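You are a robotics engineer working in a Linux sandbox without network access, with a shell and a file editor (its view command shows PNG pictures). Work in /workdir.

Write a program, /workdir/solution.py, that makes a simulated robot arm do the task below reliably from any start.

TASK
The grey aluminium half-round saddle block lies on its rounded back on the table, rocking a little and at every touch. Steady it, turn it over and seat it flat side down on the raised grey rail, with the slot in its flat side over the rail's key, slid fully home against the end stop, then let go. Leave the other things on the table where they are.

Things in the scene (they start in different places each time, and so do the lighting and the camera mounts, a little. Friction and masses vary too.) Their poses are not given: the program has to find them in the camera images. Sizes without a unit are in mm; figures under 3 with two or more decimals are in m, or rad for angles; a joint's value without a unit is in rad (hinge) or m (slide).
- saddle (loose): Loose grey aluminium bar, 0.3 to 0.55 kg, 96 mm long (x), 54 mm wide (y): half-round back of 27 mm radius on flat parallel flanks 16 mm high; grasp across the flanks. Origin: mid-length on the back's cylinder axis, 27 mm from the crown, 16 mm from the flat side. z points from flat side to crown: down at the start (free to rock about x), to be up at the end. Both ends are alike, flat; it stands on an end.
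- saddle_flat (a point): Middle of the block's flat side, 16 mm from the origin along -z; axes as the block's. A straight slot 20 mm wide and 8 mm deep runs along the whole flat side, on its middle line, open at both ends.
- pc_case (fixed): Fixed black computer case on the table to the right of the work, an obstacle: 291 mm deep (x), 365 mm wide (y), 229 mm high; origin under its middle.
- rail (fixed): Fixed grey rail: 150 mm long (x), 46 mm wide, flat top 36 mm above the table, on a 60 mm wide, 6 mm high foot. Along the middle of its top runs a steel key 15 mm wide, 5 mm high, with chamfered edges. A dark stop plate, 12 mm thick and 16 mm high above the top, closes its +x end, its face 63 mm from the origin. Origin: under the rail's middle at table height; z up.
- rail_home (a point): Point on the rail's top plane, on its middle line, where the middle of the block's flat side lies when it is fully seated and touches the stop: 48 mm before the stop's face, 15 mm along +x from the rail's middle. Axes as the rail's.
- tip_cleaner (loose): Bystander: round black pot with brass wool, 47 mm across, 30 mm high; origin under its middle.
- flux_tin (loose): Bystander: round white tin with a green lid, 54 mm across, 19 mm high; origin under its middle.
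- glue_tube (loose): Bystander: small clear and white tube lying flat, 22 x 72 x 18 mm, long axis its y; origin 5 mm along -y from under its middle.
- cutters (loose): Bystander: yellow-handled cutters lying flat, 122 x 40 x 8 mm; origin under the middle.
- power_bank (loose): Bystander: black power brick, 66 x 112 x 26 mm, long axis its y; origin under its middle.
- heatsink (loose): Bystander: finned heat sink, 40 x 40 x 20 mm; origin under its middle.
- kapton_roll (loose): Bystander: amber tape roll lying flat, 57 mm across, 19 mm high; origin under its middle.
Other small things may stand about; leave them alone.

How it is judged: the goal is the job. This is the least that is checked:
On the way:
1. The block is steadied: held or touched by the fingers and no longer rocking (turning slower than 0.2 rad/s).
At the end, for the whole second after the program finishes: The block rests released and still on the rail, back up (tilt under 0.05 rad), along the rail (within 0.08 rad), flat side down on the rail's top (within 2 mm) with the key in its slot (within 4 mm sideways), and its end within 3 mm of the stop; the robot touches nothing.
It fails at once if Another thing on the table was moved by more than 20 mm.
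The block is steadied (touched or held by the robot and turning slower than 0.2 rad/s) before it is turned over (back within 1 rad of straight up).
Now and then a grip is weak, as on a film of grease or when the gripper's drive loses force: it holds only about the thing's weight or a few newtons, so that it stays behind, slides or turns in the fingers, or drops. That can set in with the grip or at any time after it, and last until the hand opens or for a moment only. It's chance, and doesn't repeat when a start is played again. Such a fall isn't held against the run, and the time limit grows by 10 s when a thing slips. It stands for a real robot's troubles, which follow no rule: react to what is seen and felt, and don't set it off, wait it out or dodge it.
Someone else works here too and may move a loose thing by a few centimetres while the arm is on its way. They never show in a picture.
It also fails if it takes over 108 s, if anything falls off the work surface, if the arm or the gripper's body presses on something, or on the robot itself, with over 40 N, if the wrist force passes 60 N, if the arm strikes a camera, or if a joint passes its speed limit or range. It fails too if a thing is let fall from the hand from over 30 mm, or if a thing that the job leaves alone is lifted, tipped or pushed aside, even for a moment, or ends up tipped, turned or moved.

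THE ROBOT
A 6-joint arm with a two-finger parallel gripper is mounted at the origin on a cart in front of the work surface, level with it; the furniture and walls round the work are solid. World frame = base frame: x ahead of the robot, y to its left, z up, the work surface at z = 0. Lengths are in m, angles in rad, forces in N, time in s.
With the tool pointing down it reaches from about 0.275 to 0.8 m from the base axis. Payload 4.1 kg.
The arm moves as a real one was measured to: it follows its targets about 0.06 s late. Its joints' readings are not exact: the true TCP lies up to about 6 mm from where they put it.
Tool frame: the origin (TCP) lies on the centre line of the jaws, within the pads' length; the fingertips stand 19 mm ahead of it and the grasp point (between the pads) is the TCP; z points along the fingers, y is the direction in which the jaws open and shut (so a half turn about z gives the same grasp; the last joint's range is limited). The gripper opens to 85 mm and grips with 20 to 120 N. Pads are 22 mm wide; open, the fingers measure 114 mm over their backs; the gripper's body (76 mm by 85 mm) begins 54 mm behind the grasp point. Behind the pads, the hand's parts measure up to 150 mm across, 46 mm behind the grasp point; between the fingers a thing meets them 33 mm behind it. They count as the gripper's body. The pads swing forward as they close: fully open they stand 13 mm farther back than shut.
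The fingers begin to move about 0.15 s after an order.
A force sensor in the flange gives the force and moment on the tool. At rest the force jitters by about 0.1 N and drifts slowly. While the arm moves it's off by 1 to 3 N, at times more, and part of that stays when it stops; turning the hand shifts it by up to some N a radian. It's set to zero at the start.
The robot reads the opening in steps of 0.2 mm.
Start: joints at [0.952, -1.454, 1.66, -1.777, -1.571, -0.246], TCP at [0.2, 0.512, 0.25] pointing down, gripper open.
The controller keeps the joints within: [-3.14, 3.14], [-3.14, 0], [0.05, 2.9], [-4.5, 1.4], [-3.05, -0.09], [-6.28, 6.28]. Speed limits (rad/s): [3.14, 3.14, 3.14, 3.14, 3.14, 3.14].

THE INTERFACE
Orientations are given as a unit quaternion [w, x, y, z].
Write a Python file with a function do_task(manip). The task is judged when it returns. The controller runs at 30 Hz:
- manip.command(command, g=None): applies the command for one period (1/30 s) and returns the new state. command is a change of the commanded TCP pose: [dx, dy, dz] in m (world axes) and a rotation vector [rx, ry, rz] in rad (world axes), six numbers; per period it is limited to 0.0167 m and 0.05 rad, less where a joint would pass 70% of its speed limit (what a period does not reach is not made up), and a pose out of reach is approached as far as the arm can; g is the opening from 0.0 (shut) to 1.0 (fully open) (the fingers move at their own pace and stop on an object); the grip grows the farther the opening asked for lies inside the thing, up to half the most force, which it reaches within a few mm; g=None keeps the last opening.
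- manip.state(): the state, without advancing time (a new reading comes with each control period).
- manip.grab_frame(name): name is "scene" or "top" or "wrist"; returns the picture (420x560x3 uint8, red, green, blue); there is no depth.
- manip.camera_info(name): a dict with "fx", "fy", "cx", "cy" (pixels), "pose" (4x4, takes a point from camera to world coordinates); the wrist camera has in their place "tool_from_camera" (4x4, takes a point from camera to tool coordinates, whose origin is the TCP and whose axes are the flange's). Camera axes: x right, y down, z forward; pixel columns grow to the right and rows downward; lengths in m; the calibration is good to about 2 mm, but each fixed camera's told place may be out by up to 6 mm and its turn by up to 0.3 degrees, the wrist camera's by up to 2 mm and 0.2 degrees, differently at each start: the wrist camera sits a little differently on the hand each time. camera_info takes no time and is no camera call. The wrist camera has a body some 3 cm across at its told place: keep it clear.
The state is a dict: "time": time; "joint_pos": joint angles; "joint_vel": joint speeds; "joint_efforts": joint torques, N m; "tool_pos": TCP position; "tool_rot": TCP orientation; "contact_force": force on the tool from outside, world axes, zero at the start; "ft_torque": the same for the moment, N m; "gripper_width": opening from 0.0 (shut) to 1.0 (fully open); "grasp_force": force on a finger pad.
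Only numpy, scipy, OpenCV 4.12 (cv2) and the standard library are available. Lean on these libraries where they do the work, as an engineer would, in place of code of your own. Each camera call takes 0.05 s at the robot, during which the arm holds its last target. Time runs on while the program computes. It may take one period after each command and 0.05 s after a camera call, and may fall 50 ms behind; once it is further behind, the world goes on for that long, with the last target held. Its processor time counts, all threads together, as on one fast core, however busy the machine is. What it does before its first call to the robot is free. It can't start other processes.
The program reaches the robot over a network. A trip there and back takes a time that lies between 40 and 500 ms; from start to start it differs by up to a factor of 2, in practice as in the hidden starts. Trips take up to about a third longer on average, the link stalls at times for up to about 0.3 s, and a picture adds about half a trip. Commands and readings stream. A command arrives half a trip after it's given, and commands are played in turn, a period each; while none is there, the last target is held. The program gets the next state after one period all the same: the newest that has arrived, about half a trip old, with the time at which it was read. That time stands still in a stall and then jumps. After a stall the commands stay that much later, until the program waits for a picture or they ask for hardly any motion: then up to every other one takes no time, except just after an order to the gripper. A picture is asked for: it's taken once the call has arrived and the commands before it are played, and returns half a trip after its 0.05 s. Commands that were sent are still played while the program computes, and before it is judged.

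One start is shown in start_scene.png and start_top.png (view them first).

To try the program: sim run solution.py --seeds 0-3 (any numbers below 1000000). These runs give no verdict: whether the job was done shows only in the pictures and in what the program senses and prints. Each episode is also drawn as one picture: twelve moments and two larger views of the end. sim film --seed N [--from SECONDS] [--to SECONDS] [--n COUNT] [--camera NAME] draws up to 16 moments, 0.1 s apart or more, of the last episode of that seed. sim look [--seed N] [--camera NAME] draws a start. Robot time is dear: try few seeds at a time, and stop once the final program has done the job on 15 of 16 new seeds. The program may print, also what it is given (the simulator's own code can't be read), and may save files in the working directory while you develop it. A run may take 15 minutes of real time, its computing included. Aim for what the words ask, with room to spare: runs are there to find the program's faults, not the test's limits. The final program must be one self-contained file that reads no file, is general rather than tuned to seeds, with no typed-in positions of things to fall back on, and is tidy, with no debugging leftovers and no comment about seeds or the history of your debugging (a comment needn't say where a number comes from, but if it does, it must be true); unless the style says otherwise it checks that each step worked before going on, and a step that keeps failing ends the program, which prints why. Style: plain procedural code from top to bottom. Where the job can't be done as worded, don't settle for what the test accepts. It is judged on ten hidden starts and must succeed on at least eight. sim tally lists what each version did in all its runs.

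View /workdir/start_scene.png

View /workdir/start_top.png

```bash
cd /workdir; ls -la; sim --help; sim run --help; sim look --help; sim film --help; nproc; python3 -c "import numpy, scipy, cv2; print(numpy.__version__, scipy.__version__, cv2.__version__)"
```

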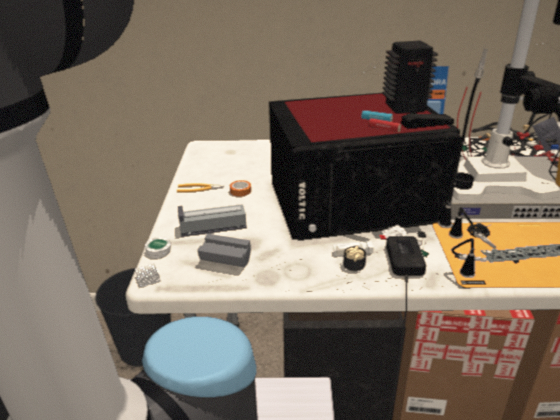

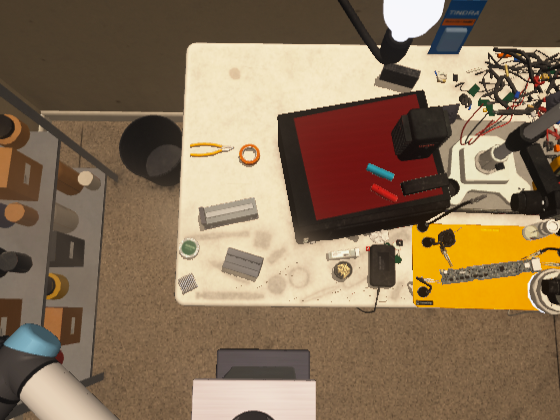

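```text
total 688
drwxr-xr-x  3 agent agent   4096 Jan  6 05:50 .
drwxr-xr-x 23 root  root    4096 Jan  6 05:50 ..
drwxr-xr-x  2 agent agent   4096 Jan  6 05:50 pics
-rw-r--r--  1 agent agent 376672 Jan  1  1970 start_scene.png
-rw-r--r--  1 agent agent 314577 Jan  1  1970 start_top.png
usage: sim [-h] {run,look,film,tally} ...

positional arguments:
  {run,look,film,tally}

options:
  -h, --help            show this help message and exit
usage: sim run [-h] [--seeds SEEDS] [--film] program

positional arguments:
  program

options:
  -h, --help     show this help message and exit
  --seeds SEEDS
  --film
usage: sim look [-h] [--seed SEED] [--camera CAMERA]

options:
  -h, --help       show this help message and exit
  --seed SEED
  --camera CAMERA
usage: sim film [-h] [--seed SEED] [--from START] [--to STOP] [--n N]
                [--camera CAMERA]

options:
  -h, --help       show this help message and exit
  --seed SEED
  --from START
  --to STOP
  --n N
  --camera CAMERA
4
2.3.5 1.16.1 4.12.0
```

```bash
cd /workdir; mkdir -p d; cat > probe.py <<'E'
import numpy as np, cv2, pickle, time
def do_task(manip):
    s=manip.state(); print(s)
    out={'s':s}
    for n in ['scene','top','wrist']:
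        print(n, manip.camera_info(n)); out[n+'_i']=manip.camera_info(n)
        out[n]=manip.grab_frame(n); print(manip.state()['time'])
    pickle.dump(out,open('/workdir/d/p_%d.pkl'%(time.time()*1000),'wb'))
E
sim run probe.py --seeds 0; ls d pics; for s in 1 2 3; do sim look --seed $s --camera top; done; ls pics
```

```text
seed 0: ran (2.18 s)
  peaks (forces smoothed over 0.04 s; joint_speed as a share of its limit): {'wrist_N': 0.02, 'joint_speed': 0.0}
  printed:
    {'time': 0.0, 'joint_pos': array([ 0.951876, -1.453512,  1.660032, -1.777296, -1.5708  , -0.246156]), 'joint_vel': array([ 0.00174684, -0.00089113, -0.00368453, -0.00100296, -0.00269872,
           -0.00021315]), 'joint_efforts': array([ 3.87103948e-03, -2.79554051e+01, -2.26716459e+01, -2.52436818e+00,
           -2.36777915e-04,  1.90982438e-03]), 'tool_pos': array([0.20031036, 0.51219477, 0.25029665]), 'tool_rot': array([ 5.23574359e-06,  8.25890823e-01,  5.63830070e-01, -8.90251345e-06]), 'contact_force': array([0., 0., 0.]), 'ft_torque': array([-9.06042205e-05, -1.27483033e-03,  7.71158123e-04]), 'grasp_force': 0.0, 'gripper_width': 1.0001405152224825}
    scene {'fx': 501.85188324451474, 'fy': 501.85188324451474, 'cx': 283.9389006233899, 'cy': 210.4227369900377, 'pose': array([[-1.47959767e-02, -4.94304533e-01,  8.69162878e-01,
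            -3.89749010e-01],
           [-9.99505988e-01,  3.14173858e-02,  8.52646800e-04,
            -9.68504181e-02],
           [-2.77282926e-02, -8.68720885e-01, -4.94525192e-01,
             5.98377270e-01],
           [ 0.00000000e+00,  0.00000000e+00,  0.00000000e+00,
             1.00000000e+00]])}
    0.2167
    top {'fx': 500.0811864413131, 'fy': 500.0811864413131, 'cx': 285.4342896073052, 'cy': 212.83571827893033, 'pose': array([[ 0.00259536, -0.984238  ,  0.17682994,  0.36331362],
           [-0.999994  , -0.00296027, -0.00179985, -0.05994667],
           [ 0.00229495, -0.17682421, -0.98423977,  1.35192577],
           [ 0.        ,  0.        ,  0.        ,  1.        ]])}
    0.5083
    wrist {'fx': 309.0064078711864, 'fy': 309.0064078711864, 'cx': 278.76800856829345, 'cy': 210.39692886157704, 'tool_from_camera': array([[ 2.30688946e-04, -9.62382533e-01, -2.71698007e-01,
             6.79355360e-02],
           [ 9.99999545e-01,  4.73358868e-04, -8.27622800e-04,
             1.82827697e-02],
           [ 9.25100388e-04, -2.71697692e-01,  9.62382205e-01,
            -1.24290868e-01],
           [ 0.00000000e+00,  0.00000000e+00,  0.00000000e+00,
             1.00000000e+00]])}
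    0.8
1 run
d:
p_1799214633859.pkl

pics:
picture: /workdir/pics/look_1.png
picture: /workdir/pics/look_2.png
picture: /workdir/pics/look_3.png
look_1.png
look_2.png
look_3.png
```

```bash
cd /workdir; python3 -c "
import cv2,pickle,glob,numpy as np
ims=[cv2.imread('pics/look_%d.png'%i) for i in (1,2,3)];print(ims[0].shape)
p=pickle.load(open(glob.glob('d/p_*')[0],'rb'))
ims=[p['top'][:,:,::-1]]+[cv2.resize(i,(560,420)) for i in ims]
c=[cv2.resize(i[120:320,160:400],None,fx=3,fy=3,interpolation=cv2.INTER_CUBIC) for i in ims]
cv2.imwrite('pics/a.png',np.vstack([np.hstack(c[:2]),np.hstack(c[2:])]))
cv2.imwrite('pics/b.png',np.hstack([p['wrist'],p['scene']])[:,:,::-1])
"
```

View /workdir/pics/a.png

View /workdir/pics/b.png

```text
(420, 560, 3)
```

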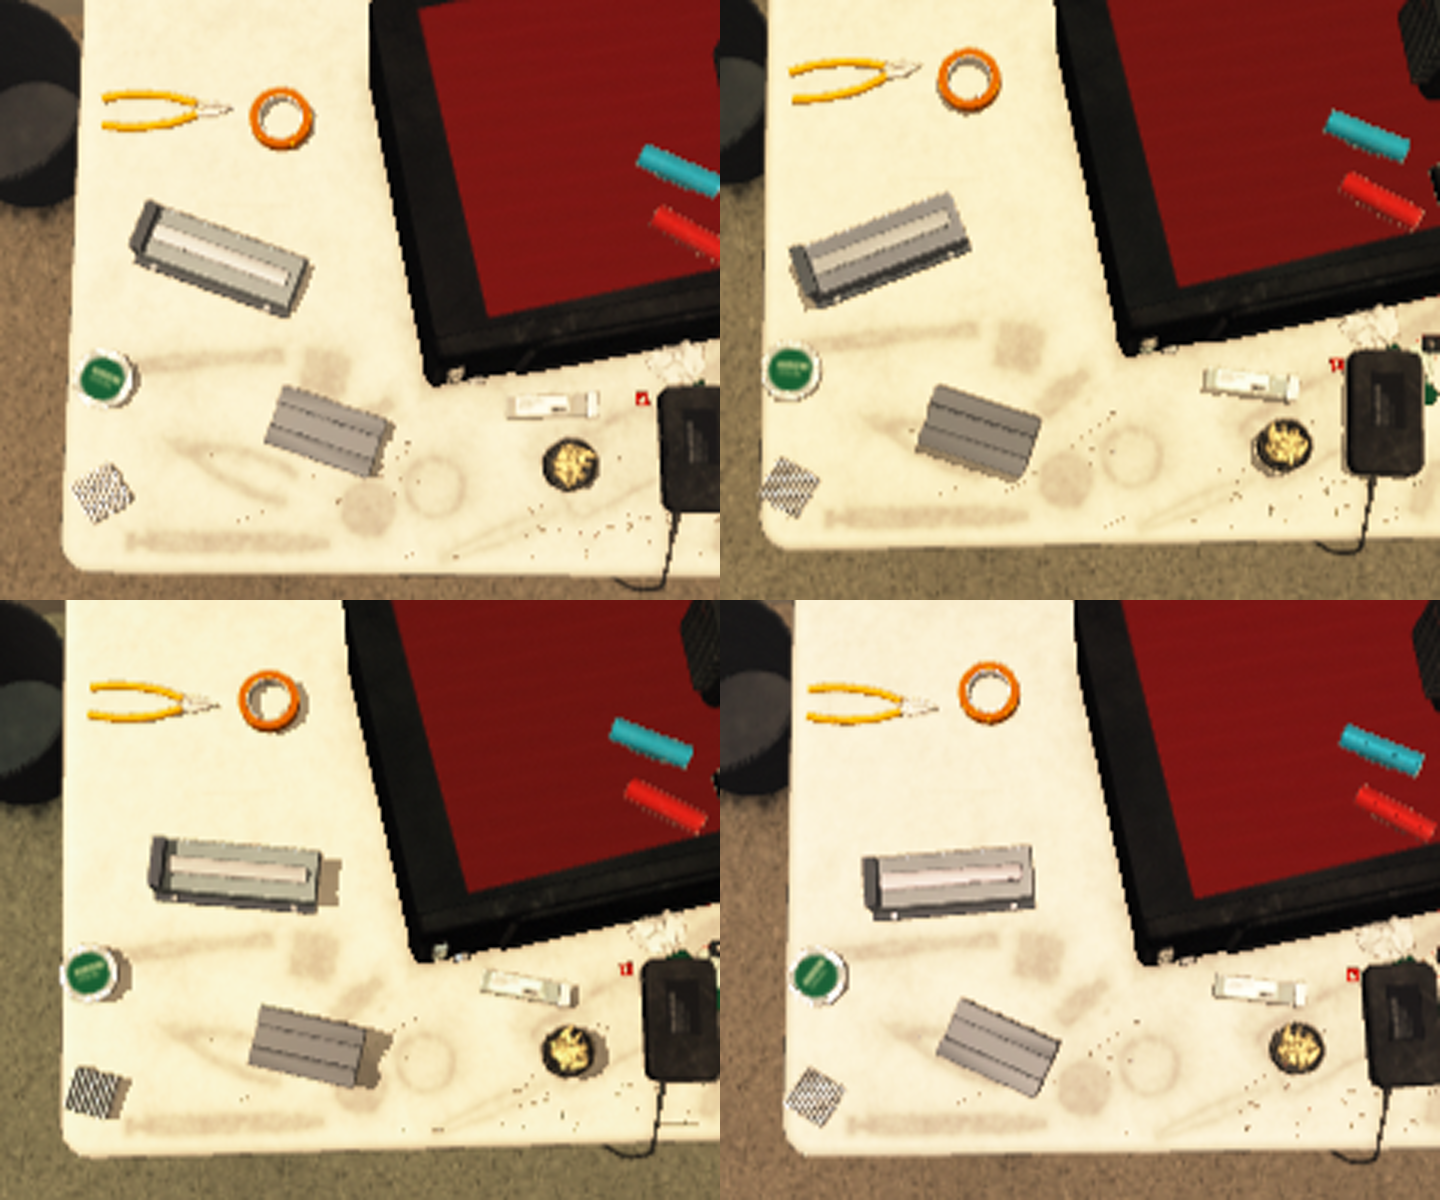

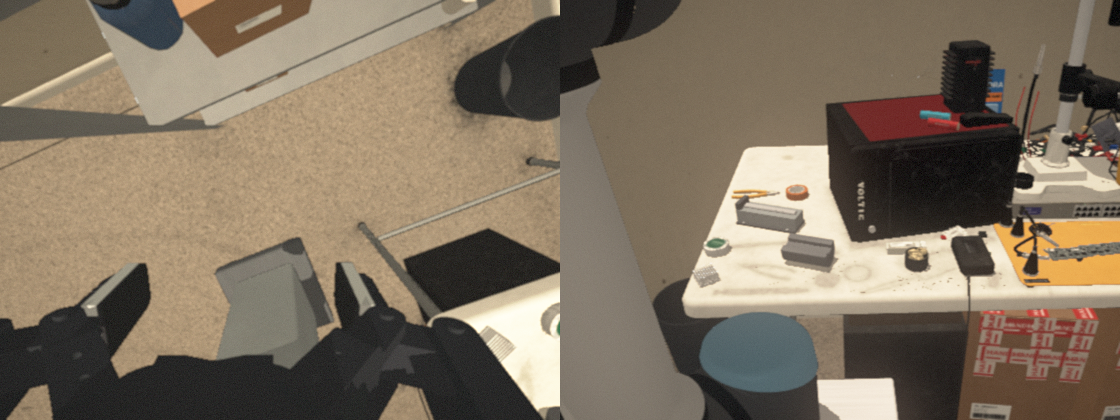

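```bash
cd /workdir; cat > probe.py <<'E'
import numpy as np, cv2, pickle, time
from scipy.spatial.transform import Rotation as Rot
def rot(yaw,tilt): return Rot.from_euler('ZY',[yaw,tilt]).as_matrix()@np.diag([1.,-1,-1])
def do_task(manip):
    s=manip.state(); log=[]; shots=[]
    info={n:manip.camera_info(n) for n in ['scene','top','wrist']}
    R=Rot.from_quat(s['tool_rot'],scalar_first=True).as_matrix()
    cur=np.r_[s['tool_pos'],np.arctan2(R[1,0],R[0,0]),0.]
    def move(t,T):
        nonlocal cur
        a=cur.copy(); t=np.array(t,float); n=int(T*30)
        for i in range(1,n+1):
            u=i/n; p=a+(t-a)*(u**3*(10-15*u+6*u*u))
            st=manip.command(np.r_[p[:3]-cur[:3],Rot.from_matrix(rot(*p[3:])@rot(*cur[3:]).T).as_rotvec()]); cur=p; log.append((cur.copy(),st))
    def shot(n='wrist'):
        for i in range(4): log.append((cur.copy(),manip.command(np.zeros(6))))
        im=manip.grab_frame(n); st=manip.state(); shots.append((n,im,cur.copy(),st))
        print(n,round(st['time'],2),np.round((st['tool_pos']-cur[:3])*1e3,2),np.round(st['joint_pos'],2),np.round(st['contact_force'],1))
    shot('top'); shot('scene')
    move([.47,.05,.25,0,0],2.5); shot(); shot('top')
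    move([.55,.07,.17,0,0],1); shot()
    move([.45,.02,.15,0,0],1); shot()
    move([.47,.08,.13,-1.8,.785],2.8); shot()
    move([.47,.05,.10,-1.8,.785],.8); shot()
    move([.6,.17,.15,-1.57,.785],1.5); shot()
    move([.6,.17,.15,1.57,-.785],4.5); shot()
    move([.6,.13,.11,1.57,-.785],1); shot(); shot('scene')
    pickle.dump(dict(info=info,log=log,shots=shots),open('/workdir/d/q_%d.pkl'%(time.time()*1000),'wb'))
E
sim run probe.py --seeds 1-2; cat > sheet.py <<'E'
import sys,pickle,cv2,numpy as np
def sheet(ims,out,cols=3):
    ims=list(ims)
    while len(ims)%cols: ims.append(np.zeros_like(ims[0]))
    cv2.imwrite(out,np.vstack([np.hstack(ims[i:i+cols]) for i in range(0,len(ims),cols)])[:,:,::-1])
if __name__=='__main__':
    d=pickle.load(open(sys.argv[1],'rb')); sheet([s[1] for s in d['shots']][2:],sys.argv[2])
E
i=0; for f in d/q_*; do python3 sheet.py $f pics/q$i.png; i=$((i+1)); done
```

View /workdir/pics/q0.png

View /workdir/pics/q1.png

```text
seed 1: ran (21.86 s)
  peaks (forces smoothed over 0.04 s; joint_speed as a share of its limit): {'wrist_N': 0.85, 'joint_speed': 0.44}
  printed:
    top 0.36 [ 0.01 -0.02 -0.01] [ 0.95 -1.45  1.66 -1.78 -1.57 -0.25] [0.2 0.  0.1]
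    scene 0.82 [-0.   -0.01 -0.  ] [ 0.95 -1.45  1.66 -1.78 -1.57 -0.25] [-0.1  0.1 -0. ]
    wrist 3.77 [ 0.01 -0.01  0.02] [-0.18 -1.64  1.85 -1.78 -1.57 -0.18] [-4.8  0.3  0.1]
    top 4.22 [-0.01  0.01 -0.  ] [-0.18 -1.64  1.85 -1.78 -1.57 -0.18] [-4.8  0.4 -0.2]
    wrist 5.68 [0.02 0.   0.01] [-0.12 -1.39  1.8  -1.98 -1.57 -0.12] [-5.1 -0.3  0.3]
    wrist 7.13 [ 0.03 -0.    0.03] [-0.26 -1.61  2.1  -2.06 -1.57 -0.26] [-4.5  0.2  0.1]
    wrist 10.39 [ 0.01 -0.01  0.01] [-0.53 -1.52  2.21 -1.97 -0.83  1.16] [-6.4  3.5  0.5]
    wrist 11.64 [0.   0.   0.01] [-0.59 -1.45  2.22 -2.   -0.85  1.08] [-6.   4.   0.8]
    wrist 13.6 [0.01 0.01 0.02] [-0.24 -1.2   1.75 -1.89 -0.81  1.23] [-6.2  3.   0.9]
    wrist 18.57 [ 0.   -0.01 -0.  ] [-0.24 -1.2   1.75 -1.89 -0.81 -1.9 ] [ 1.  -0.5 -2.2]
    wrist 20.02 [-0.01 -0.02 -0.  ] [-0.31 -1.15  1.78 -1.91 -0.83 -1.99] [ 0.9 -0.3 -2.4]
    scene 20.47 [ 0.01 -0.01  0.01] [-0.31 -1.15  1.78 -1.91 -0.83 -1.99] [ 0.9 -0.4 -2.5]
seed 2: ran (23.27 s)
  peaks (forces smoothed over 0.04 s; joint_speed as a share of its limit): {'wrist_N': 0.85, 'joint_speed': 0.44}
  printed:
    top 0.45 [0.   0.   0.01] [ 0.95 -1.45  1.66 -1.78 -1.57 -0.25] [ 0.1  0.1 -0.1]
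    scene 1.02 [0.02 0.01 0.03] [ 0.95 -1.45  1.66 -1.78 -1.57 -0.25] [-0.   0.1  0.1]
    wrist 4.09 [0.02 0.   0.02] [-0.18 -1.64  1.85 -1.78 -1.57 -0.18] [-1.7 -0.9  0.4]
    top 4.67 [0.03 0.01 0.02] [-0.18 -1.64  1.85 -1.78 -1.57 -0.18] [-1.7 -0.8  0.2]
    wrist 6.24 [0.02 0.01 0.  ] [-0.12 -1.38  1.8  -1.98 -1.57 -0.12] [-1.9 -0.8  0.1]
    wrist 7.82 [ 0.01 -0.    0.02] [-0.26 -1.61  2.1  -2.06 -1.57 -0.26] [-1.4 -0.9 -0. ]
    wrist 11.19 [0.01 0.01 0.  ] [-0.53 -1.52  2.21 -1.97 -0.83  1.16] [-2.9  0.1 -0.1]
    wrist 12.57 [ 0.01 -0.    0.01] [-0.59 -1.45  2.22 -2.   -0.85  1.08] [-2.7  0.6 -0.2]
    wrist 14.63 [0.01 0.02 0.02] [-0.24 -1.2   1.75 -1.89 -0.81  1.23] [-3.1  0.1 -0.1]
    wrist 19.71 [ 0.02 -0.01  0.02] [-0.24 -1.2   1.75 -1.89 -0.81 -1.9 ] [ 0.2  0.  -0.3]
    wrist 21.27 [ 0.02 -0.01 -0.  ] [-0.31 -1.15  1.78 -1.91 -0.83 -1.99] [ 0.1  0.5 -0.2]
    scene 21.84 [ 0.    0.01 -0.01] [-0.31 -1.15  1.78 -1.91 -0.83 -1.99] [ 0.3  0.3 -0.2]
seed 1 drawn, picture: /workdir/pics/film_3_1.png
seed 2 drawn, picture: /workdir/pics/film_3_2.png
2 run
```

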